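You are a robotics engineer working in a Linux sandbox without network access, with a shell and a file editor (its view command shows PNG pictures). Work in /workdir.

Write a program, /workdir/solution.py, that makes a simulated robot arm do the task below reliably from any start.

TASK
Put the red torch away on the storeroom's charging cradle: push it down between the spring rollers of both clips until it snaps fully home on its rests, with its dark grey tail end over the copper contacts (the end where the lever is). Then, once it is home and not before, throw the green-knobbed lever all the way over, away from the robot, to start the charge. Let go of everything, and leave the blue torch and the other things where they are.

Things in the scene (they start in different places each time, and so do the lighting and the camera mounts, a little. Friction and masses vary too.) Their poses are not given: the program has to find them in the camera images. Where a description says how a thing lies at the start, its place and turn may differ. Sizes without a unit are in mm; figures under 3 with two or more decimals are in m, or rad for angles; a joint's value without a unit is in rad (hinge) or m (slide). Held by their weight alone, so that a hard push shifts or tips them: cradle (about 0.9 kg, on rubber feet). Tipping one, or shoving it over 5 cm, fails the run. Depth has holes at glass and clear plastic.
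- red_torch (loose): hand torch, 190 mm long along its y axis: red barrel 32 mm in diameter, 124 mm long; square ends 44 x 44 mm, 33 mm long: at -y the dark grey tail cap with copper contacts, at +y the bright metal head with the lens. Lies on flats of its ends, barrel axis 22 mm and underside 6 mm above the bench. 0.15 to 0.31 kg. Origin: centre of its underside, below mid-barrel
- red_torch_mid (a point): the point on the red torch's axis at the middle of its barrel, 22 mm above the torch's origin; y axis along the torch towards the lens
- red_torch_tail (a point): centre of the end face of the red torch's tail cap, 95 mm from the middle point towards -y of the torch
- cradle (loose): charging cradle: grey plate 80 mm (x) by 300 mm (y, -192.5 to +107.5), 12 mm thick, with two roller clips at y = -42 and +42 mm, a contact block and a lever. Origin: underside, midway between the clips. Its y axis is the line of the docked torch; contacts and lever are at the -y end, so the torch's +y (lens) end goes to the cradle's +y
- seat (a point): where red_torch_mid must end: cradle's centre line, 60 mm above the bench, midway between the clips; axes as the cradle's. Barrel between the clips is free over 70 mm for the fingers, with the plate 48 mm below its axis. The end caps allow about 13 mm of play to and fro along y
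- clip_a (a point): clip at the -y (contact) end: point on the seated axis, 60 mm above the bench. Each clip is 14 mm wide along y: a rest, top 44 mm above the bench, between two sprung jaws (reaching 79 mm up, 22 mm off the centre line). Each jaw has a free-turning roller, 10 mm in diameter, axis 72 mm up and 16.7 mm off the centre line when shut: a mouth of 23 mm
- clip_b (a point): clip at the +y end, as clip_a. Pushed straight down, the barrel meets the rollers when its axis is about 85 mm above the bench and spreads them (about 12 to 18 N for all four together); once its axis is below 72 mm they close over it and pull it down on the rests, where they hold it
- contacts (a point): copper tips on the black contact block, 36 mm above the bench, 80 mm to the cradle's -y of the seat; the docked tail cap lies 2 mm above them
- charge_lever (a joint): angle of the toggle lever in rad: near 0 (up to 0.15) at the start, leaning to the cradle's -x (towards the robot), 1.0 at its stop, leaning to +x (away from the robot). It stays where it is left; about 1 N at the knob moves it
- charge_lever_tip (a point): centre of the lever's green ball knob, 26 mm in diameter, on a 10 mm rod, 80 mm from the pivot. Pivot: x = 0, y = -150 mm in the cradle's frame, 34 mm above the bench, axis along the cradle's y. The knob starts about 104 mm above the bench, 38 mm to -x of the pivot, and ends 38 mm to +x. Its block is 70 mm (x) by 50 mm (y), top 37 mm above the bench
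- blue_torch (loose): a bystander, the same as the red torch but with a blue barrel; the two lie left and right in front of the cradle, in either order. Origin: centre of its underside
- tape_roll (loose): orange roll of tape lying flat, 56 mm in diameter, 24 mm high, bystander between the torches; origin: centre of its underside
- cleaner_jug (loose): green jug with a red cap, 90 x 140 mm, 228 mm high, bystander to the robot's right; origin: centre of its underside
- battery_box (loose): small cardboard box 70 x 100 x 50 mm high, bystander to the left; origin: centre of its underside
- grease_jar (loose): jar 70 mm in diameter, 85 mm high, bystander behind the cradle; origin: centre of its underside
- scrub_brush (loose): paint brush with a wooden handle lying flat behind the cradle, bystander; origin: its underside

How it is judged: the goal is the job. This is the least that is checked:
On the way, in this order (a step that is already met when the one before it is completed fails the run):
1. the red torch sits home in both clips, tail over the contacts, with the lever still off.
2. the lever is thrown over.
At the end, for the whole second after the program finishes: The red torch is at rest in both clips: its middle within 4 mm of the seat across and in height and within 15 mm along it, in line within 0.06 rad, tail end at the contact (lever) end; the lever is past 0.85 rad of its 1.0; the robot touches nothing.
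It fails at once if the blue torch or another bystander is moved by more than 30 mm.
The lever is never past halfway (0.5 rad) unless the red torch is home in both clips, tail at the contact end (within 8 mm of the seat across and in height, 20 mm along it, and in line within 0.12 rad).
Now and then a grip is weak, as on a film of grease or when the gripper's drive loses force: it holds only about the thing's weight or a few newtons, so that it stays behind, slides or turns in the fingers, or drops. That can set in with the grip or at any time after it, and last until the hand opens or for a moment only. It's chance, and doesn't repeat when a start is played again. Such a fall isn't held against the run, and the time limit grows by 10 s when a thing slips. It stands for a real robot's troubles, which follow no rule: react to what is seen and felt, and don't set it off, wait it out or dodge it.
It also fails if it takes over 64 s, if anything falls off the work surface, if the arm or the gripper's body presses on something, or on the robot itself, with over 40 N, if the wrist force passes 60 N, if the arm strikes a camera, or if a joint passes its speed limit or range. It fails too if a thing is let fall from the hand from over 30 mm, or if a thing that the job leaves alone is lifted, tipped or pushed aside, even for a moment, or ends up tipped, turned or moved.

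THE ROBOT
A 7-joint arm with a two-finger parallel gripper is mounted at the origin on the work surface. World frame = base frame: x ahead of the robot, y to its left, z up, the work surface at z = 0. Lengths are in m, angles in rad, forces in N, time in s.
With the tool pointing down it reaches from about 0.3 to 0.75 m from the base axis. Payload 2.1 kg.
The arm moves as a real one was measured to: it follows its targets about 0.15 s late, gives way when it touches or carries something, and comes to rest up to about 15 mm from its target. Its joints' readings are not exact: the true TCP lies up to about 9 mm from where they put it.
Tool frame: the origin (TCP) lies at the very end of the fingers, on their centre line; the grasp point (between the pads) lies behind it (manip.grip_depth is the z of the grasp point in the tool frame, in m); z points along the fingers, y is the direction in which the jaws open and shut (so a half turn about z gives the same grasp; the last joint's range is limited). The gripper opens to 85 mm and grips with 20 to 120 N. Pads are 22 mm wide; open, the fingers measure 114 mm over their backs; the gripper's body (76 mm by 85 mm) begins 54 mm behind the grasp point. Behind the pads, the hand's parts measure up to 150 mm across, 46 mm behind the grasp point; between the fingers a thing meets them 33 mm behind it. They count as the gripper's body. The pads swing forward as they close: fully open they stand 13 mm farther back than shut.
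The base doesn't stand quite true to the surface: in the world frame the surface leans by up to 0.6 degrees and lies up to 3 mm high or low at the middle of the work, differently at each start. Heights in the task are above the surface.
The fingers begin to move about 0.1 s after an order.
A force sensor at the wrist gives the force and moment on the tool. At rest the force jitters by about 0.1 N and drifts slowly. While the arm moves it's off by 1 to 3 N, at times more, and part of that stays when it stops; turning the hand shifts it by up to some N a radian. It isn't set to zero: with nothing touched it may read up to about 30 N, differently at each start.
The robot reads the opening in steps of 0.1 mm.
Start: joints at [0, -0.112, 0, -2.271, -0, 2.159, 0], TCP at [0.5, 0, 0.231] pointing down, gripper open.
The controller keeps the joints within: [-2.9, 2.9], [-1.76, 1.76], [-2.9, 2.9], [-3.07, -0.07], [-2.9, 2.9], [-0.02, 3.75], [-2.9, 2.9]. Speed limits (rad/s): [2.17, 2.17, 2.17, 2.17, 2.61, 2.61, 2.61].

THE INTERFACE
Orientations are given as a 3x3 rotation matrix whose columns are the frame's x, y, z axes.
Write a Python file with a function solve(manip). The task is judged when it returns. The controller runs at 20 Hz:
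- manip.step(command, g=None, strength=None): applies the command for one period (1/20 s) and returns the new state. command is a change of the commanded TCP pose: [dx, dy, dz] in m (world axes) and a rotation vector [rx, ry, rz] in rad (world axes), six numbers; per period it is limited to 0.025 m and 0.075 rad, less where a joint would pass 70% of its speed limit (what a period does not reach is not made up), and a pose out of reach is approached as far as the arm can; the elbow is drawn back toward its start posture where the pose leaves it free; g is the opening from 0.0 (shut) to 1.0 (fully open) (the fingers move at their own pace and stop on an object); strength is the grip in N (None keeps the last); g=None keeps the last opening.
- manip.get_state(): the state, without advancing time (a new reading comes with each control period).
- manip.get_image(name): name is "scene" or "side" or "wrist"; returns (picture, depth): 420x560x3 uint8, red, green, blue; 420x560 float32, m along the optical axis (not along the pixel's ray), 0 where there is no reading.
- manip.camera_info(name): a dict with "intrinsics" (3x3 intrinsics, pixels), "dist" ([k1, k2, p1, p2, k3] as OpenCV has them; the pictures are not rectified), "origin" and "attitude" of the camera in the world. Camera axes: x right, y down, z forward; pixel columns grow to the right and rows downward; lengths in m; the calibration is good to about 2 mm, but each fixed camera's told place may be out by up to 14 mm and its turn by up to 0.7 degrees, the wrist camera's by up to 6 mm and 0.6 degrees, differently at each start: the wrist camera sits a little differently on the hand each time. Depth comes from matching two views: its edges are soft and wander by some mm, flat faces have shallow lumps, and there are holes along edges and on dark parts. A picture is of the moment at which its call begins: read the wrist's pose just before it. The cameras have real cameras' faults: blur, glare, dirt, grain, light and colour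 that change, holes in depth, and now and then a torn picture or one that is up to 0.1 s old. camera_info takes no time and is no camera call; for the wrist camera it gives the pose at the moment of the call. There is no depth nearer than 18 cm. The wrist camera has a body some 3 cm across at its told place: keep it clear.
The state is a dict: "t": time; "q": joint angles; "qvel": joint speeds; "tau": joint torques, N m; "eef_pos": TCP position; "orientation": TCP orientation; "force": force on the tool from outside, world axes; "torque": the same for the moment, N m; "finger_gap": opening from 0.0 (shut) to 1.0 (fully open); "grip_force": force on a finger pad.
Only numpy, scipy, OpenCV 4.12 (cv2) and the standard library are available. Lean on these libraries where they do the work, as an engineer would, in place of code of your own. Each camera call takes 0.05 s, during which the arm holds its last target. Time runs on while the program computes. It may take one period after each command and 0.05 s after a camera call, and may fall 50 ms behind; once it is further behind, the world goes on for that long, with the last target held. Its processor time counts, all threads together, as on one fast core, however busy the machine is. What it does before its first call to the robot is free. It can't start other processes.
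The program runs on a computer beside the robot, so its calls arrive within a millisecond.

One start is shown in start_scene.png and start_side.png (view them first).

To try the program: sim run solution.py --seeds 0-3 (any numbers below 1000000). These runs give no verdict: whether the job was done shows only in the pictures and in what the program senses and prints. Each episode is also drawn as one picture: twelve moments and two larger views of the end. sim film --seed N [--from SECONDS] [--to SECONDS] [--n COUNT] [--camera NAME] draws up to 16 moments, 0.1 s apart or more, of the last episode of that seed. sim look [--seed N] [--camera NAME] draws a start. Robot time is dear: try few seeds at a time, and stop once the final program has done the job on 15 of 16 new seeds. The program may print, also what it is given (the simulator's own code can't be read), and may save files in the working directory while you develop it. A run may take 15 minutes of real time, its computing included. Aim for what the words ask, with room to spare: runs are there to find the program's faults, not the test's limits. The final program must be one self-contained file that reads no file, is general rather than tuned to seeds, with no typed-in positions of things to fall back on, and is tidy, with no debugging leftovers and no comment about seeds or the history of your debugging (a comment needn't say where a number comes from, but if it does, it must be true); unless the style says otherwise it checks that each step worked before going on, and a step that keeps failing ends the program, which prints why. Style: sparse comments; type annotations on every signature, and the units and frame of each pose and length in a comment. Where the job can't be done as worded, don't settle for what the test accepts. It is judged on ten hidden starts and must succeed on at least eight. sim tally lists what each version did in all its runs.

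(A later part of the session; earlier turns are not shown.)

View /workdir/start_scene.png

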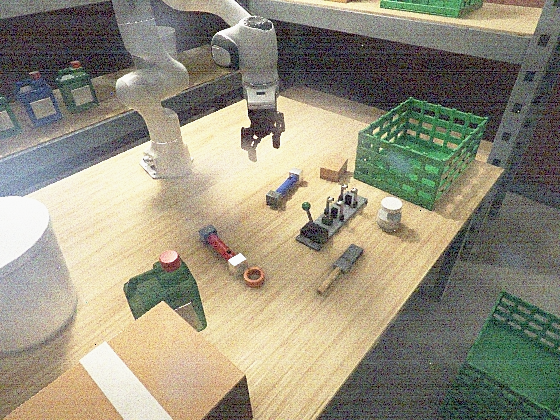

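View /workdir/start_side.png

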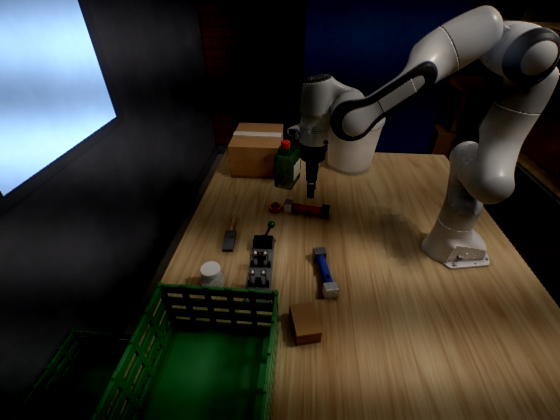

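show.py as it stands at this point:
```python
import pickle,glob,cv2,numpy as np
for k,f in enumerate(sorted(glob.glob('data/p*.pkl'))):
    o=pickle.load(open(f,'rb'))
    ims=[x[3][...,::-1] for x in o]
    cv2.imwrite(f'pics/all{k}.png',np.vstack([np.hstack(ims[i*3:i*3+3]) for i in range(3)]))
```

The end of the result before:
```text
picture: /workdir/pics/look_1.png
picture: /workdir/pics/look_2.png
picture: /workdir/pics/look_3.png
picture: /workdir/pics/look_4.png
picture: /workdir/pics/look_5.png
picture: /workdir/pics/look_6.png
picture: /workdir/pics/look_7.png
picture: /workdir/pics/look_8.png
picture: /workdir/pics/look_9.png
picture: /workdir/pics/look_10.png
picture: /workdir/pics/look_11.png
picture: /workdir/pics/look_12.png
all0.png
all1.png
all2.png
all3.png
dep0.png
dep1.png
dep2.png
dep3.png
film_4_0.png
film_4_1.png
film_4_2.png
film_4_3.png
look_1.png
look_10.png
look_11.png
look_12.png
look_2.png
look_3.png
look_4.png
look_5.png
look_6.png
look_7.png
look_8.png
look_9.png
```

```bash
cd /workdir; python3 -c "
import cv2,numpy as np
I=[cv2.imread(f'pics/look_{i}.png') for i in range(1,13)];print(I[0].shape)
I=[cv2.resize(cv2.resize(i,(560,420))[110:330,110:450],None,fx=1.6,fy=1.6,interpolation=cv2.INTER_CUBIC) for i in I]
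cv2.imwrite('pics/looks.png',np.vstack([np.hstack(I[i*3:i*3+3]) for i in range(4)]))"
```

View /workdir/pics/looks.png

```text
(420, 560, 3)
```

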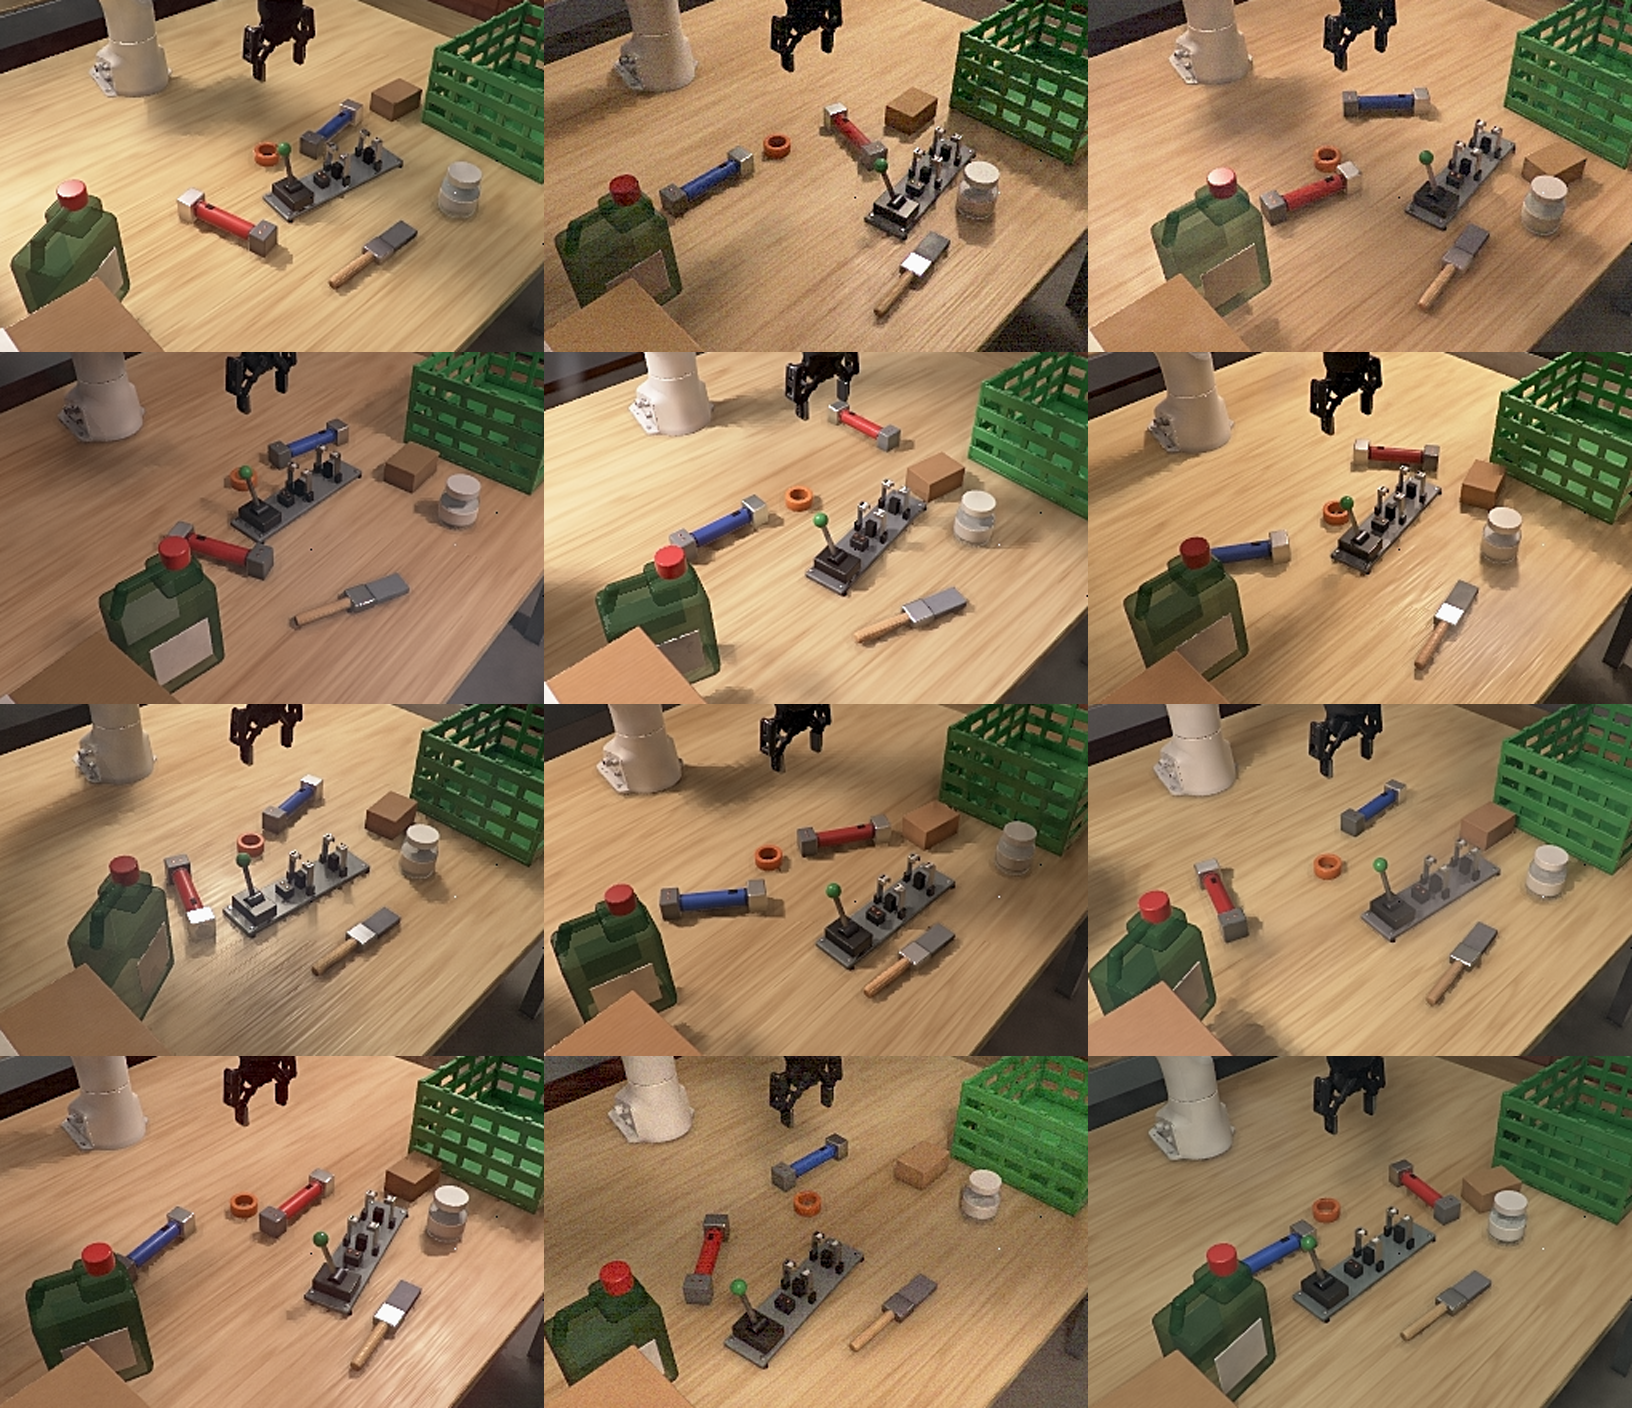

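```bash
cd /workdir; cat > solution.py <<'E'
"""Dock the red torch on its charging cradle, then throw the charge lever.

Lengths are in m, angles in rad, forces in N, times in s. Positions and rotations are in the
world (base) frame unless a comment names another; a "height" is measured above the bench.
"""
from collections import deque
from dataclasses import dataclass
from typing import Any, Callable, Optional

import cv2
import numpy as np
from scipy.optimize import least_squares
from scipy.spatial.transform import Rotation

Array = np.ndarray
UP = np.array([0.0, 0.0, 1.0])
PERIOD = 0.05

# Torch, m, in its own frame.
BARREL_RADIUS = 0.016
BARREL_HALF = 0.062
CAP_MIDDLE = 0.0785
CAP_HALF = 0.022

# Cradle, m, in its own frame.
PLATE_HALF = np.array([0.040, 0.150])
PLATE_MIDDLE_Y = -0.0425
PLATE_TOP = 0.012
SEAT_HEIGHT = 0.060
PERCH_HEIGHT = 0.085
PIVOT = np.array([0.0, -0.150, 0.034])
LEVER_LENGTH = 0.080
LEVER_UPRIGHT = 0.5  # rad of the lever's joint
KNOB_RADIUS = 0.013

# Hand, m, in the tool frame.
FULL_GAP = 0.085
APPROACH_GAP = 0.056
PAD_HALF = 0.011
FINGER_THICKNESS = 0.015
BITE = 0.015  # from the barrel's axis to the TCP when the barrel is held
GRIP = 80.0  # N

# TCP positions, m, world frame.
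SURVEY_POSES = [(0.53, 0.0, 0.41), (0.42, 0.0, 0.41), (0.64, 0.0, 0.38),
                (0.50, 0.2, 0.41), (0.50, -0.2, 0.41)]
CRADLE_LOOK_Z = 0.20
TORCH_LOOK_Z = 0.245
CARRY_Z = 0.145
TURN_LANE = 0.16  # the held torch is turned no farther than this to either side of the base


class Failure(Exception):
    """A step that cannot be completed."""


def unit(v: Array) -> Array:
    return v / np.linalg.norm(v)


def wrap(angle: float) -> float:
    return (angle + np.pi) % (2 * np.pi) - np.pi


def heading(v: Array) -> float:
    return float(np.arctan2(v[1], v[0]))


def about_z(yaw: float) -> Array:
    return Rotation.from_euler("z", yaw).as_matrix()


def turn_between(start: Array, end: Array) -> Array:
    """Rotation vector (rad, world axes) that takes one orientation to another."""
    return Rotation.from_matrix(end @ start.T).as_rotvec()


def hand(yaw: float, slope: float = 0.0) -> Array:
    """Downward tool orientation whose x axis has this heading and rises by slope (rad)."""
    return Rotation.from_euler("xyz", [np.pi, -slope, yaw]).as_matrix()


# ---------------------------------------------------------------- seeing

@dataclass
class View:
    rgb: Array
    origin: Array  # camera position, m, world
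    rays: Array  # per pixel, world axes, scaled to unit depth
    points: Array  # per pixel, m, world; NaN without depth
    bench: Array  # bench plane, world: z = bench @ (x, y, 1)
    height: Array  # per pixel, m above the bench; NaN without depth

    def bench_z(self, p: Array) -> float:
        return float(self.bench @ [p[0], p[1], 1.0])


@dataclass
class Torch:
    middle: Array  # m, world
    axis: Array  # unit vector towards the lens, world
    height: float  # of the middle, m above the bench


@dataclass
class Cradle:
    origin: Array  # m, world
    yaw: float  # heading of its x axis, rad

    def to_world(self, p: Any) -> Array:
        return self.origin + about_z(self.yaw) @ np.asarray(p, float)

    def to_local(self, p: Array) -> Array:
        return (p - self.origin) @ about_z(self.yaw)


def fit_bench(points: Array) -> Array:
    """Plane z = a x + b y + c (m, world) through the bench's points."""
    p = points[::6, ::6].reshape(-1, 3)
    p = p[np.abs(p[:, 2]) < 0.03]
    if len(p) < 200:
        raise Failure("the wrist camera does not see the bench")
    design = np.c_[p[:, :2], np.ones(len(p))]
    plane = np.array([0.0, 0.0, np.median(p[:, 2])])
    for band in (0.008, 0.004, 0.0025, 0.002):
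        near = np.abs(design @ plane - p[:, 2]) < band
        plane = np.linalg.lstsq(design[near], p[near, 2], rcond=None)[0]
    return plane


def colour_mask(rgb: Array, hue: float, spread: float, saturation: float) -> Array:
    """Pixels within spread of a hue (degrees) and above a saturation (0 to 1)."""
    hsv = cv2.cvtColor(cv2.blur(rgb, (3, 3)).astype(np.float32) / 255, cv2.COLOR_RGB2HSV)
    off = np.abs((hsv[..., 0] - hue + 180) % 360 - 180)
    return (off < spread) & (hsv[..., 1] > saturation) & (hsv[..., 2] > 0.08)


def red_mask(rgb: Array) -> Array:
    return colour_mask(rgb, 355, 16, 0.45)


def blobs(mask: Array, least: int, bridge: int = 5) -> list[Array]:
    """The mask's patches of at least so many pixels, largest first; small gaps are bridged."""
    joined = cv2.dilate(mask.astype(np.uint8), np.ones((bridge, bridge), np.uint8))
    count, labels = cv2.connectedComponents(joined)
    sizes = np.bincount(labels[mask], minlength=count)
    return [mask & (labels == i) for i in np.argsort(-sizes) if sizes[i] >= least]


def thinned(points: Array, most: int) -> Array:
    return points[:: len(points) // most + 1]


def fit_barrel(points: Array) -> tuple[Array, Array, float]:
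    """A point on the axis (m, world), its direction and the median misfit (m)."""
    points = thinned(points, 600)
    centre = points.mean(0)
    along = np.linalg.svd(points - centre, full_matrices=False)[2][0]
    across = unit(np.cross(UP, along))
    normal = np.cross(along, across)

    def line(x: Array) -> tuple[Array, Array]:
        return (centre + x[0] * across + x[1] * normal,
                unit(along + x[2] * across + x[3] * normal))

    def misfit(x: Array) -> Array:
        point, axis = line(x)
        return np.linalg.norm(np.cross(points - point, axis), axis=1) - BARREL_RADIUS

    fit = least_squares(misfit, [0, -0.8 * BARREL_RADIUS, 0, 0], loss="soft_l1",
                        f_scale=0.001, max_nfev=20)
    return *line(fit.x), float(np.median(np.abs(fit.fun)))


def lens_evidence(view: View, middle: Array, axis: Array) -> float:
    """Positive if axis points to the lens: the head is brighter and the switch is nearer it."""
    across = unit(np.cross(UP, axis))
    normal = np.cross(axis, across)
    rays = view.rays[::2, ::2].reshape(-1, 3)
    rgb = view.rgb[::2, ::2].reshape(-1, 3)

    def colours(lift: float, at: float, half: float, half_width: float) -> list[Array]:
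        eye = view.origin - middle - lift * normal
        reach = -(eye @ normal) / (rays @ normal)
        s = eye @ axis + reach * (rays @ axis)
        on_line = np.abs(eye @ across + reach * (rays @ across)) < half_width
        return [rgb[on_line & (np.abs(s - end * at) < half)] + 5.0 for end in (1, -1)]

    caps = colours(CAP_HALF, CAP_MIDDLE, 0.010, 0.015)
    barrel = colours(BARREL_RADIUS, 0.038, 0.012, 0.006)
    if min(len(c) for c in caps + barrel) < 5:
        return 0.0
    brighter = np.log(np.median(caps[0][:, 1:]) / np.median(caps[1][:, 1:]))
    dark = [np.percentile(c[:, 0], 15) for c in barrel]
    return float(np.clip(brighter, -0.6, 0.6) + np.log(dark[1] / dark[0]))


def find_torch(view: View) -> Optional[Torch]:
    """The red torch, if the whole of its barrel is in view."""
    red = red_mask(view.rgb) & (view.height > 0.02) & (view.height < 0.17)
    for blob in blobs(red, 150, bridge=15)[:3]:
        points = view.points[blob]
        point, axis, misfit = fit_barrel(points)
        on_barrel = np.linalg.norm(np.cross(points - point, axis), axis=1) < BARREL_RADIUS + 0.005
        if misfit > 0.0025 or on_barrel.sum() < 100:
            continue
        low, high = np.percentile((points[on_barrel] - point) @ axis, [1, 99])
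        if not 0.100 < high - low < 0.140:
            continue
        middle = point + axis * (low + high) / 2
        evidence = lens_evidence(view, middle, axis)
        if evidence != 0.0:
            return Torch(middle, axis * np.sign(evidence), middle[2] - view.bench_z(middle))
    return None


def find_knob(view: View) -> Optional[Array]:
    """Centre of the lever's green knob, m, world."""
    green = colour_mask(view.rgb, 115, 45, 0.3) & (view.height > 0.085) & (view.height < 0.135)
    for blob in blobs(green, 40)[:8]:
        points = thinned(view.points[blob], 300)
        top = np.median(points, axis=0)
        spread = np.percentile(np.linalg.norm(points - top, axis=1), 90)
        if not 0.006 < spread < 0.02:
            continue
        around = np.linalg.norm(view.points[::3, ::3, :2] - top[:2], axis=2) < 0.05
        if np.any(view.height[::3, ::3][around] > 0.135):
            continue
        guess = top + 0.8 * KNOB_RADIUS * unit(top - view.origin)
        return least_squares(lambda c: np.linalg.norm(points - c, axis=1) - KNOB_RADIUS,
                             guess, loss="soft_l1", f_scale=0.001, max_nfev=20).x
    return None


def plate_outline(view: View) -> Array:
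    """Points (x, y in m, world) on the rims of things about as high as the cradle's plate."""
    height = cv2.medianBlur(np.nan_to_num(view.height, nan=1.0).astype(np.float32), 3)
    kernel = np.ones((3, 3), np.uint8)
    rim = (height > PLATE_TOP / 2) & (cv2.erode(height, kernel) <= PLATE_TOP / 2)
    solid = np.where(height < 0.5, height, 0).astype(np.float32)
    rim &= (height < 0.5) & (cv2.dilate(solid, np.ones((9, 9), np.uint8)) < PLATE_TOP + 0.005)
    points = view.points[rim][:, :2]
    return points[np.isfinite(points[:, 0])]


def rim_distance(outline: Array, pose: Array) -> Array:
    """Signed distance (m) of outline points from the plate's rim; pose is world (x, y, yaw)."""
    c, s = np.cos(pose[2]), np.sin(pose[2])
    local = (outline - pose[:2]) @ [[c, -s], [s, c]] - [0.0, PLATE_MIDDLE_Y]
    return (np.abs(local) - PLATE_HALF).max(axis=1)


def fit_cradle(view: View, guess: Cradle) -> Optional[Cradle]:
    outline = plate_outline(view)
    pose = np.array([*guess.origin[:2], guess.yaw])
    for band, scale in ((0.025, 0.004), (0.006, 0.0015)):
        near = outline[np.abs(rim_distance(outline, pose)) < band]
        if len(near) < 100:
            return None
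        pose = least_squares(lambda x: rim_distance(near, x), pose, loss="cauchy",
                             f_scale=scale, x_scale=[1, 1, 10], max_nfev=25).x
    if np.median(np.abs(rim_distance(near, pose))) > 0.0025:
        return None
    return Cradle(np.array([pose[0], pose[1], view.bench_z(pose)]), float(pose[2]))


def find_cradle(view: View) -> Optional[Cradle]:
    """The cradle, found by swinging the plate's outline about the knob of the unthrown lever."""
    knob = find_knob(view)
    if knob is None:
        return None
    outline = thinned(plate_outline(view), 800)
    poses = [np.array([*(knob - about_z(yaw) @ knob_at(angle))[:2], yaw])
             for yaw in np.arange(-1.2, 1.2, 0.03) for angle in (0.0, 0.1, 0.2)]
    best = max(poses, key=lambda pose: np.sum(np.abs(rim_distance(outline, pose)) < 0.005))
    return fit_cradle(view, Cradle(np.array([best[0], best[1], 0.0]), best[2]))


def knob_at(angle: float) -> Array:
    """Centre of the knob (m, cradle frame) at a lever angle."""
    lean = angle - LEVER_UPRIGHT
    return PIVOT + LEVER_LENGTH * np.array([np.sin(lean), 0.0, np.cos(lean)])


def lever_angle(cradle: Cradle, knob: Array) -> float:
    return LEVER_UPRIGHT + float(np.arcsin(np.clip(cradle.to_local(knob)[0] / LEVER_LENGTH, -1, 1)))


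# ---------------------------------------------------------------- moving

class Arm:
    """Follows a TCP reference, trimming away the arm's sag and stiction."""

    def __init__(self, manip: Any) -> None:
        self.manip = manip
        self.state = manip.get_state()
        self.position = self.tcp.copy()  # reference, m, world
        self.yaw = heading(self.state["orientation"][:, 0])  # reference, rad, not wrapped
        self.slope = 0.0
        self.sent = (self.position.copy(), hand(self.yaw))
        self.recent = deque([self.sent] * 4, maxlen=4)  # references over the arm's lag
        self.trim = np.zeros(6)  # m and rad, world axes
        self.gap = FULL_GAP
        self.strength = GRIP
        self.zero = np.zeros(3)

    @property
    def tcp(self) -> Array:
        return np.asarray(self.state["eef_pos"])

    @property
    def force(self) -> Array:
        return self.state["force"] - self.zero

    @property
    def opening(self) -> float:
        return self.state["finger_gap"] * FULL_GAP

    def tick(self, pushing: Optional[Array] = None) -> None:
        """One control period. Along the unit vector pushing, the arm is left to give way."""
        due_position, due_rotation = self.recent[0]
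        error = np.r_[due_position - self.tcp, turn_between(self.state["orientation"], due_rotation)]
        if pushing is not None:
            error[:3] -= pushing * (pushing @ error[:3])
        limit = np.repeat([0.025, 0.08], 3)
        self.trim = np.clip(self.trim + 0.15 * error, -limit, limit)
        rotation = hand(self.yaw, self.slope)
        self.recent.append((self.position.copy(), rotation))
        shift = self.position + self.trim[:3] - self.sent[0]
        turn = turn_between(self.sent[1], Rotation.from_rotvec(self.trim[3:]).as_matrix() @ rotation)
        shift *= 0.024 / max(np.linalg.norm(shift), 0.024)
        turn *= 0.074 / max(np.linalg.norm(turn), 0.074)
        self.sent = (self.sent[0] + shift, Rotation.from_rotvec(turn).as_matrix() @ self.sent[1])
        self.state = self.manip.step(np.r_[shift, turn], self.gap / FULL_GAP, self.strength)

    def wait(self, seconds: float, pushing: Optional[Array] = None) -> None:
        for _ in range(round(seconds / PERIOD)):
            self.tick(pushing)

    def tare(self) -> None:
        readings = []
        for _ in range(3):
            self.tick()
            readings.append(self.state["force"])
        self.zero = np.mean(readings, axis=0)

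    def move(self, goal: Any, yaw: Optional[float] = None, slope: float = 0.0,
             speed: float = 0.35, via: Optional[Array] = None,
             stop: Optional[Callable[[], bool]] = None) -> bool:
        """Glide to goal (m, world) at up to speed (m/s), bending towards via. False if stopped."""
        start, goal = self.position.copy(), np.asarray(goal, float)
        via = (start + goal) / 2 if via is None else via
        angles = np.array([self.yaw, self.slope])
        change = np.array([self.yaw if yaw is None else yaw, slope]) - angles
        length = np.linalg.norm(via - start) + np.linalg.norm(goal - via)
        seconds = max(1.5 * length / speed, 1.5 * np.linalg.norm(change) / 1.35, 0.4,
                      np.sqrt(6 * length / 1.2))
        for u in np.linspace(0, 1, int(np.ceil(seconds / PERIOD)) + 1)[1:]:
            s = u * u * (3 - 2 * u)
            self.position = (1 - s) ** 2 * start + 2 * s * (1 - s) * via + s * s * goal
            self.yaw, self.slope = angles + s * change
            self.tick()
            if stop is not None and stop():
                return False
        return True

    def settle(self, tolerance: float = 0.0015, patience: float = 1.0) -> None:
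        """Wait until the TCP stands within tolerance (m) of its reference."""
        self.wait(0.2)
        for _ in range(round(patience / PERIOD)):
            if (np.linalg.norm(self.tcp - self.position) < tolerance
                    and np.abs(self.state["qvel"]).max() < 0.02):
                return
            self.tick()

    def unload(self) -> None:
        """Take the reference back to where the arm stands, so that it stops pressing."""
        start, goal = self.position.copy(), self.tcp.copy()
        if np.linalg.norm(goal - start) > 1e-4:
            for s in np.linspace(0, 1, 7)[1:]:
                self.position = start + s * (goal - start)
                self.tick(unit(goal - start))

    def set_gap(self, gap: float) -> None:
        """Move the fingers to a gap (m) and wait until they stop."""
        self.gap = gap
        self.wait(0.25)
        for _ in range(25):
            before = self.opening
            self.tick()
            if abs(self.opening - before) < 0.0003:
                return

    def holds_barrel(self) -> bool:
        return abs(self.opening - 2 * BARREL_RADIUS) < 0.007


class WristCamera:
    def __init__(self, manip: Any) -> None:
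        self.manip = manip
        info = manip.camera_info("wrist")
        pixels = np.dstack(np.meshgrid(np.arange(560), np.arange(420))).astype(np.float32)
        flat = cv2.undistortPoints(pixels.reshape(-1, 1, 2), info["intrinsics"], info["dist"])
        self.rays = np.dstack([flat.reshape(420, 560, 2), np.ones((420, 560), np.float32)])
        self.mount_error = np.zeros(3)  # m, tool frame; added to the camera's told place

    def view(self) -> View:
        info = self.manip.camera_info("wrist")
        origin = info["origin"] + self.manip.get_state()["orientation"] @ self.mount_error
        rgb, depth = self.manip.get_image("wrist")
        rays = self.rays @ np.asarray(info["attitude"], np.float32).T
        points = origin.astype(np.float32) + rays * np.where(depth > 0, depth, np.nan)[..., None]
        bench = fit_bench(points)
        height = points @ np.float32([-bench[0], -bench[1], 1.0]) - np.float32(bench[2])
        return View(rgb, origin, rays, points, bench, height)

    def held_barrel(self) -> Array:
        """Pixel mask of the barrel between the fingers."""
        red = red_mask(self.manip.get_image("wrist")[0])
        found = blobs(red, 1500)
        return found[0] if found else np.zeros_like(red)


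# ---------------------------------------------------------------- the job

class Job:
    def __init__(self, manip: Any) -> None:
        self.camera = WristCamera(manip)
        self.arm = Arm(manip)

    def say(self, text: str) -> None:
        print(f"{self.arm.state['t']:5.1f} s  {text}")

    def look(self, target: Array, yaw: float, z: float, ahead: float = 0.04) -> None:
        """Stand the TCP at z (m, world) with target (m, world) so far ahead of the camera."""
        camera = np.array([-0.072 + ahead, 0.023, 0.0])  # m, tool frame
        spot = target - hand(yaw) @ camera
        goal = np.array([spot[0], spot[1], z])
        start = self.arm.position
        self.arm.move(goal, yaw, via=np.array([*start[:2], z]) if start[2] < z - 0.06 else None)
        self.arm.settle(0.004)

    def measure_cradle(self, guess: Cradle) -> tuple[Cradle, View]:
        for _ in range(4):
            view = self.camera.view()
            cradle = fit_cradle(view, guess)
            if cradle is not None:
                return cradle, view
        raise Failure("the cradle's plate cannot be made out")

    def survey(self, find: Callable[[View], Any], name: str) -> Any:
        for pose in SURVEY_POSES:
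            if np.linalg.norm(self.arm.position - pose) > 0.001:
                self.arm.move(pose, 0.0, via=np.array([*self.arm.position[:2], pose[2]]))
                self.arm.settle(0.01)
            for _ in range(2):
                found = find(self.camera.view())
                if found is not None:
                    return found
        raise Failure(f"the {name} is nowhere to be seen")

    def grasp_yaw(self, torch: Torch) -> tuple[float, int]:
        """Tool yaw for the grasp, and +1 or -1 as the tool's x axis points to the lens or tail."""
        bearing = heading(torch.middle)
        options = []
        for side in (1, -1):
            yaw = bearing + wrap(heading(side * torch.axis) - bearing)
            if abs(yaw - bearing) < 2.3:
                options.append((abs(yaw - self.dock_yaw(side)) + 0.3 * abs(yaw), yaw, side))
        return min(options)[1:]

    def dock_yaw(self, side: int) -> float:
        return self.cradle.yaw + side * np.pi / 2

    def calibrate(self, side: int) -> None:
        """Find the camera's mounting error from two looks at the cradle, a quarter turn apart."""
        sightings = []
        for yaw in (self.cradle.yaw, self.dock_yaw(side)):
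            self.look(self.cradle.to_world([0, PLATE_MIDDLE_Y, 0]), yaw, CRADLE_LOOK_Z,
                      0.03 if not sightings else 0.07)
            self.cradle, _ = self.measure_cradle(self.cradle)
            sightings.append((self.cradle, self.arm.state["orientation"][:2, :2]))
        (first, turn_a), (second, turn_b) = sightings
        error = np.linalg.solve(turn_a - turn_b, (second.origin - first.origin)[:2])
        if np.linalg.norm(error) > 0.018:
            raise Failure("two looks at the cradle disagree")
        self.camera.mount_error[:2] += error
        self.cradle = Cradle(second.origin + np.r_[turn_b @ error, 0], (first.yaw + second.yaw) / 2)
        self.say(f"camera offset {np.round(error * 1000, 1)} mm {first} {second}")

    def inspect_torch(self, rough: Torch) -> tuple[Torch, View]:
        yaw, _ = self.grasp_yaw(rough)
        self.arm.gap = APPROACH_GAP
        self.look(rough.middle, yaw, TORCH_LOOK_Z)
        for _ in range(4):
            view = self.camera.view()
            torch = find_torch(view)
            if torch is not None:
                return torch, view
        raise Failure("the red torch cannot be made out from close by")

    def pick(self, torch: Torch) -> int:
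        arm = self.arm
        yaw, side = self.grasp_yaw(torch)
        slope = float(np.arcsin(side * torch.axis[2]))
        slope = 0.0 if abs(slope) < 0.06 else slope
        down = hand(yaw, slope)[:, 2]
        goal = torch.middle + BITE * down
        arm.move(goal - 0.06 * down, yaw, slope)
        arm.settle(0.002)
        arm.tare()
        arm.move(goal, yaw, slope, speed=0.1, stop=lambda: arm.force @ down < -6)
        arm.settle(0.002, 0.4)
        arm.set_gap(0.0)
        self.say(f"gap {arm.opening} {torch} {arm.tcp}")
        self.camera.held_barrel()
        return side

    def carry(self, side: int) -> None:
        arm = self.arm
        yaw = self.dock_yaw(side)
        x, y, _ = arm.position
        arm.move([x, np.clip(y, -TURN_LANE, TURN_LANE), CARRY_Z], via=np.array([x, y, CARRY_Z]))
        self.camera.held_barrel()
        arm.move(arm.position, yaw)
        self.camera.held_barrel()
        over = self.cradle.to_world([0, 0, PERCH_HEIGHT + 0.03 - BITE])
        front = self.cradle.to_world([-0.10, 0, 0])
        arm.move(over, yaw, via=np.array([front[0], front[1], CARRY_Z + 0.02]), speed=0.3)
        arm.settle(0.001)
        self.camera.held_barrel()

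    def push_home(self, seat_z: float) -> None:
        arm = self.arm
        across = about_z(self.cradle.yaw)[:, 0]
        arm.tare()
        start = arm.position.copy()
        for _ in range(120):
            sideways = arm.force @ across
            arm.position = arm.position + across * np.clip(0.0002 * (sideways - np.clip(sideways, -1, 1)), -0.0008, 0.0008)
            arm.position[2] -= 0.035 * PERIOD
            arm.tick(UP)
            if arm.force[2] > 28 or arm.tcp[2] < seat_z - 0.008:
                break
        self.say(f"pushed {arm.force} {arm.tcp[2] - seat_z} shift {(arm.position - start) @ across}")
        self.camera.held_barrel()
        arm.unload()

    def inspect_cradle(self) -> tuple[Optional[Torch], Optional[Array]]:
        self.look(self.cradle.to_world([0, PLATE_MIDDLE_Y, 0]), self.cradle.yaw, CRADLE_LOOK_Z, 0.02)
        self.cradle, view = self.measure_cradle(self.cradle)
        torch, knob = find_torch(view), find_knob(view)
        self.say(f"{self.cradle} {torch and self.cradle.to_local(torch.middle)} {torch and torch.axis @ about_z(self.cradle.yaw)} {knob is not None and (self.cradle.to_local(knob), lever_angle(self.cradle, knob))}")
        return torch, knob

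    def push_lever(self, angle: float) -> None:
        arm, cradle = self.arm, self.cradle
        forward = about_z(cradle.yaw)[:, 0]

        def behind(angle: float) -> Array:
            return cradle.to_world(knob_at(angle) - [KNOB_RADIUS + PAD_HALF, 0, 0.010])

        arm.gap = 0.0
        start = behind(angle) - 0.015 * forward
        arm.move(start, cradle.yaw, via=np.array([*start[:2], arm.position[2] - 0.03]), speed=0.2)
        arm.settle(0.002)
        arm.tare()
        arm.move(behind(angle), speed=0.05)
        for a in np.arange(angle, 1.08, 0.015):
            arm.position = behind(a)
            arm.tick()
            if -arm.force @ forward > 4:
                break
        arm.wait(0.3)
        arm.move(arm.position - 0.015 * forward + 0.005 * UP)

    def run(self) -> None:
        self.cradle = self.survey(find_cradle, "cradle")
        torch = self.survey(find_torch, "red torch")
        self.say(f"{self.cradle} {torch}")
        self.calibrate(self.grasp_yaw(torch)[1])
        torch, _ = self.inspect_torch(torch)
        side = self.pick(torch)
        self.carry(side)
        self.push_home(self.cradle.origin[2] + SEAT_HEIGHT - BITE)
        self.arm.set_gap(APPROACH_GAP)
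        self.arm.move(self.arm.position + 0.07 * UP)
        torch, knob = self.inspect_cradle()
        self.push_lever(lever_angle(self.cradle, knob))
        self.inspect_cradle()


def solve(manip: Any) -> None:
    try:
        Job(manip).run()
    except Failure as reason:
        print(f"Stopped: {reason}.")
E
cat > wrap_tail.py <<'E'

import pickle, time, traceback
_solve = solve
class Rec:
    def __init__(s, m): s.m=m; s.log=[]; s.ims=[]; s.grip_depth=m.grip_depth; s.job=None
    def get_state(s): return s.m.get_state()
    def camera_info(s,n): return s.m.camera_info(n)
    def get_image(s,n):
        st=s.m.get_state(); ci=s.m.camera_info(n); r=s.m.get_image(n); s.ims.append((n,st,ci,*r)); return r
    def step(s,c,g=None,strength=None):
        g,strength=FAULT(s,g,strength)
        st=s.m.step(c,g,strength); a=s.job.arm
        s.log.append((st,a.position.copy(),a.yaw,a.trim.copy(),a.zero.copy(),g,a.slope)); return st
def FAULT(s,g,strength): return g,strength
#HOOK
def solve(m):
    r=Rec(m)
    try:
        r.job=Job(r); r.job.run()
    except Exception: print(traceback.format_exc())
    name='data/r%d.pkl'%(time.time()*1000); print(name)
    pickle.dump((r.log,r.ims),open(name,'wb'))
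E
cat > off.py <<'E'
import pickle,glob,numpy as np,cv2,time
from solution import *
class Fake:
    def __init__(s,rec): s.rec=rec
    def camera_info(s,n): return s.rec[2]
    def get_state(s): return s.rec[1]
    def get_image(s,n): return s.rec[3],s.rec[4]
def mk(rec): return WristCamera(Fake(rec)).view()
np.set_printoptions(precision=4,suppress=True,linewidth=200)
if __name__=='__main__':
  for f in sorted(glob.glob('data/p*.pkl')):
    for rec in pickle.load(open(f,'rb')):
        if rec[0]!='wrist': continue
        v=mk(rec); t0=time.time(); t=find_torch(v); t1=time.time(); c=find_cradle(v)
        print(t, t and round(lens_evidence(v,t.middle,t.axis),2), c, round(t1-t0,3), round(time.time()-t1,3))
    print()
E
python3 off.py
```

```text
Torch(middle=array([ 0.5261, -0.2086,  0.0309]), axis=array([0.9948, 0.1017, 0.0012]), height=np.float64(0.021898993606628565)) 1.08 None 0.044 0.01
Torch(middle=array([ 0.5252, -0.2117,  0.0317]), axis=array([0.996 , 0.0896, 0.0031]), height=np.float64(0.021919812903493603)) 0.85 Cradle(origin=array([0.6711, 0.1651, 0.003 ]), yaw=0.2605422223957937) 0.032 0.062
Torch(middle=array([ 0.5216, -0.2112,  0.0283]), axis=array([ 0.9948,  0.1016, -0.0024]), height=np.float64(0.02167276898942804)) 1.09 None 0.025 0.013
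None None None 0.031 0.009
Torch(middle=array([ 0.525 , -0.2106,  0.031 ]), axis=array([0.995 , 0.0993, 0.006 ]), height=np.float64(0.02187706940099914)) 1.42 Cradle(origin=array([0.6712, 0.1674, 0.0021]), yaw=0.26166407907392547) 0.025 0.054

Torch(middle=array([ 0.522 , -0.1481,  0.0236]), axis=array([-0.9661, -0.2583, -0.0025]), height=np.float64(0.022007037945289593)) 1.1 None 0.025 0.024
Torch(middle=array([ 0.5213, -0.15  ,  0.0234]), axis=array([-0.9671, -0.2544, -0.0066]), height=np.float64(0.021818877933760587)) 1.0 Cradle(origin=array([ 0.6974, -0.0221,  0.0023]), yaw=-0.11446566976335866) 0.024 0.049
Torch(middle=array([ 0.5199, -0.1493,  0.0215]), axis=array([-0.9668, -0.2556,  0.001 ]), height=np.float64(0.02182165464832111)) 0.99 None 0.023 0.013
Torch(middle=array([ 0.523 , -0.1485,  0.0251]), axis=array([-0.9691, -0.2466, -0.008 ]), height=np.float64(0.022169103500252474)) 0.88 None 0.026 0.015
Torch(middle=array([ 0.521 , -0.1492,  0.0236]), axis=array([-0.9676, -0.2523, -0.0031]), height=np.float64(0.021869566063266323)) 1.43 Cradle(origin=array([0.7089, 0.0763, 0.0021]), yaw=-0.11564419609023797) 0.025 0.065

Torch(middle=array([ 0.5388, -0.1197,  0.0282]), axis=array([0.9823, 0.1854, 0.0254]), height=np.float64(0.02174409982579962)) 0.19 Cradle(origin=array([0.6895, 0.1495, 0.0048]), yaw=-0.046060249835915855) 0.024 0.049
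Torch(middle=array([ 0.5425, -0.1222,  0.0291]), axis=array([0.9821, 0.1881, 0.0084]), height=np.float64(0.021804065316455234)) 0.28 Cradle(origin=array([0.6927, 0.1453, 0.0056]), yaw=-0.06993518224611077) 0.023 0.047
Torch(middle=array([ 0.5398, -0.122 ,  0.0256]), axis=array([0.9815, 0.1915, 0.0032]), height=np.float64(0.0218177329276964)) 1.31 None 0.019 0.012
Torch(middle=array([ 0.5384, -0.1204,  0.0317]), axis=array([0.9821, 0.1871, 0.0201]), height=np.float64(0.02174903820255798)) 0.82 None 0.027 0.015
Torch(middle=array([ 0.5431, -0.1203,  0.0284]), axis=array([0.9823, 0.1863, 0.0181]), height=np.float64(0.02183768188960102)) 1.15 Cradle(origin=array([0.6914, 0.1471, 0.0046]), yaw=-0.05526912308274372) 0.019 0.051

Torch(middle=array([ 0.4627, -0.1946,  0.0331]), axis=array([ 0.5212,  0.8534, -0.0089]), height=np.float64(0.021820648908393588)) 1.39 None 0.026 0.013
Torch(middle=array([ 0.4616, -0.1975,  0.0339]), axis=array([ 0.5255,  0.8507, -0.0131]), height=np.float64(0.021951325094887984)) 1.14 None 0.024 0.012
Torch(middle=array([ 0.4595, -0.1962,  0.03  ]), axis=array([ 0.5228,  0.8524, -0.0126]), height=np.float64(0.021729364896211478)) 0.98 Cradle(origin=array([ 0.6914, -0.1312,  0.0076]), yaw=-0.13548588055508543) 0.025 0.052
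None None None 0.02 0.009
None None Cradle(origin=array([ 0.7051, -0.0651,  0.0109]), yaw=-0.14044148036447834) 0.023 0.06
```

```bash
cd /workdir; python3 - <<'E'
s=open('solution.py').read()
s=s.replace('''SURVEY_POSES = [(0.53, 0.0, 0.41), (0.42, 0.0, 0.41), (0.64, 0.0, 0.38),
                (0.50, 0.2, 0.41), (0.50, -0.2, 0.41)]''','''NEAR_SURVEY = [(0.50, 0.0, 0.37), (0.62, 0.0, 0.39), (0.40, 0.0, 0.40),
               (0.52, 0.2, 0.40), (0.52, -0.2, 0.40)]
FAR_SURVEY = [(0.67, 0.0, 0.33), (0.58, 0.0, 0.40), (0.66, 0.15, 0.33), (0.66, -0.15, 0.33)]''')
s=s.replace('''name: str) -> Any:
        for pose in SURVEY_POSES:''','''poses: list, name: str) -> Any:
        for pose in poses:''')
s=s.replace('''        self.cradle = self.survey(find_cradle, "cradle")
        torch = self.survey(find_torch, "red torch")
''','''        torch = self.survey(find_torch, NEAR_SURVEY, "red torch")
        self.cradle = self.survey(find_cradle, FAR_SURVEY, "cradle")
''')
s=s.replace('''def rim_distance(outline: Array, pose: Array) -> Array:
    """Signed distance (m) of outline points from the plate's rim; pose is world (x, y, yaw)."""
    c, s = np.cos(pose[2]), np.sin(pose[2])
    local = (outline - pose[:2]) @ [[c, -s], [s, c]] - [0.0, PLATE_MIDDLE_Y]
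    return (np.abs(local) - PLATE_HALF).max(axis=1)
''','''def beyond_sides(outline: Array, pose: Array) -> Array:
    """How far (m) each point lies beyond the plate's +x, +y, -x and -y sides.

    pose is the cradle's (x, y, yaw) in the world.
    """
    c, s = np.cos(pose[2]), np.sin(pose[2])
    local = (outline - pose[:2]) @ [[c, -s], [s, c]] - [0.0, PLATE_MIDDLE_Y]
    return np.c_[local - PLATE_HALF, -local - PLATE_HALF]


def rim_distance(outline: Array, pose: Array) -> Array:
    return beyond_sides(outline, pose).max(axis=1)
''')
s=s.replace('''    if np.median(np.abs(rim_distance(near, pose))) > 0.0025:
        return None
''','''    beyond = beyond_sides(near, pose)
    support = np.bincount(beyond[np.abs(beyond.max(axis=1)) < 0.003].argmax(axis=1), minlength=4)
    if support[::2].min() < 30 or support[1::2].max() < 15:
        return None
''')
s=s.replace("0.03 if not sightings else 0.07","0.05").replace("CRADLE_LOOK_Z, 0.02)","CRADLE_LOOK_Z)")
open('solution.py','w').write(s)
E
cat solution.py wrap_tail.py > dev.py; sim run dev.py --seeds 0-1
```

```text
seed 0: ran (35.08 s, 0.12 s of it while the program computed)
  peaks (forces smoothed over 0.04 s; joint_speed as a share of its limit): {'wrist_N': 30.92, 'joint_speed': 0.63}
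  printed:
      3.1 s  Cradle(origin=array([ 0.70472752, -0.070261  ,  0.01075887]), yaw=-0.14649386075984916) Torch(middle=array([ 0.46182333, -0.19908209,  0.03350204]), axis=array([ 0.53023898,  0.84767625, -0.01707631]), height=np.float64(0.021557329859886114))
      7.0 s  camera offset [-5.  -0.3] mm Cradle(origin=array([ 0.70283649, -0.06719017,  0.00810838]), yaw=-0.14017976242736588) Cradle(origin=array([ 0.69879356, -0.06123884,  0.0083489 ]), yaw=-0.1342659304268853)
     13.6 s  gap 0.029608665105386418 Torch(middle=array([ 0.45407765, -0.1944303 ,  0.02930293]), axis=array([ 0.5289267 ,  0.84866287, -0.00280767]), height=np.float64(0.021604479207150296)) [ 0.45740118 -0.1956389   0.01240384]
     20.2 s  pushed [-18.6174583    0.14335828  31.64056801] -0.002142911547491827 shift -0.004268802023048262
     23.6 s  Cradle(origin=array([ 0.69463401, -0.06543362,  0.00844087]), yaw=-0.12915940203631301) [-0.0005301   0.0027899   0.06004707] [ 0.00539741  0.99975605 -0.02141747] (array([-0.03872181, -0.14769671,  0.10790905]), -0.005245866482670003)
     33.6 s  Cradle(origin=array([ 0.69478997, -0.06644211,  0.00807649]), yaw=-0.13062420571525638) [-0.00052664  0.00387209  0.06003561] [ 0.00135027  0.99979432 -0.02023578] (array([ 0.03757832, -0.14642902,  0.10808998]), 0.9889838131690137)
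    data/r1799219039604.pkl
seed 1: ran (38.2 s, 0.05 s of it while the program computed)
  peaks (forces smoothed over 0.04 s; joint_speed as a share of its limit): {'wrist_N': 28.45, 'joint_speed': 0.63}
  printed:
      3.1 s  Cradle(origin=array([0.67204795, 0.16236949, 0.00099104]), yaw=0.2578667506096753) Torch(middle=array([ 0.52446331, -0.21330352,  0.03153817]), axis=array([0.99666967, 0.08150125, 0.00266767]), height=np.float64(0.021767983049470342))
      7.2 s  camera offset [-4.2 -5.2] mm Cradle(origin=array([0.67511306, 0.16706694, 0.00403652]), yaw=0.2625485070678142) Cradle(origin=array([0.67346517, 0.17646115, 0.00417304]), yaw=0.26199999243658206)
     14.6 s  gap 0.029461358313817326 Torch(middle=array([ 0.51683925, -0.20628773,  0.02796646]), axis=array([ 0.99513526,  0.09841089, -0.00459422]), height=np.float64(0.021868920123383616)) [ 0.52070974 -0.20589161  0.01216004]
     23.9 s  pushed [-0.24507661 -0.2948317  29.59476318] -0.0007757299015894586 shift -0.005085482040564274
     27.2 s  Cradle(origin=array([0.66895143, 0.17094309, 0.00466229]), yaw=0.2648351548026726) [-0.00052047 -0.00414495  0.06018545] [ 0.00741673  0.99980588 -0.01825342] (array([-0.0314893 , -0.14763901,  0.11079852]), 0.09543787687181349)
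     36.9 s  Cradle(origin=array([0.66936008, 0.17026274, 0.0042565 ]), yaw=0.2629845710517259) [-0.00051896 -0.00353298  0.06013175] [ 3.41313000e-04  9.99787316e-01 -2.06205323e-02] (array([ 0.03791701, -0.14666451,  0.10730288]), 0.9937855686728464)
    data/r1799219043107.pkl
seed 0 drawn, picture: /workdir/pics/film_6_0.png
seed 1 drawn, picture: /workdir/pics/film_6_1.png
2 run
```

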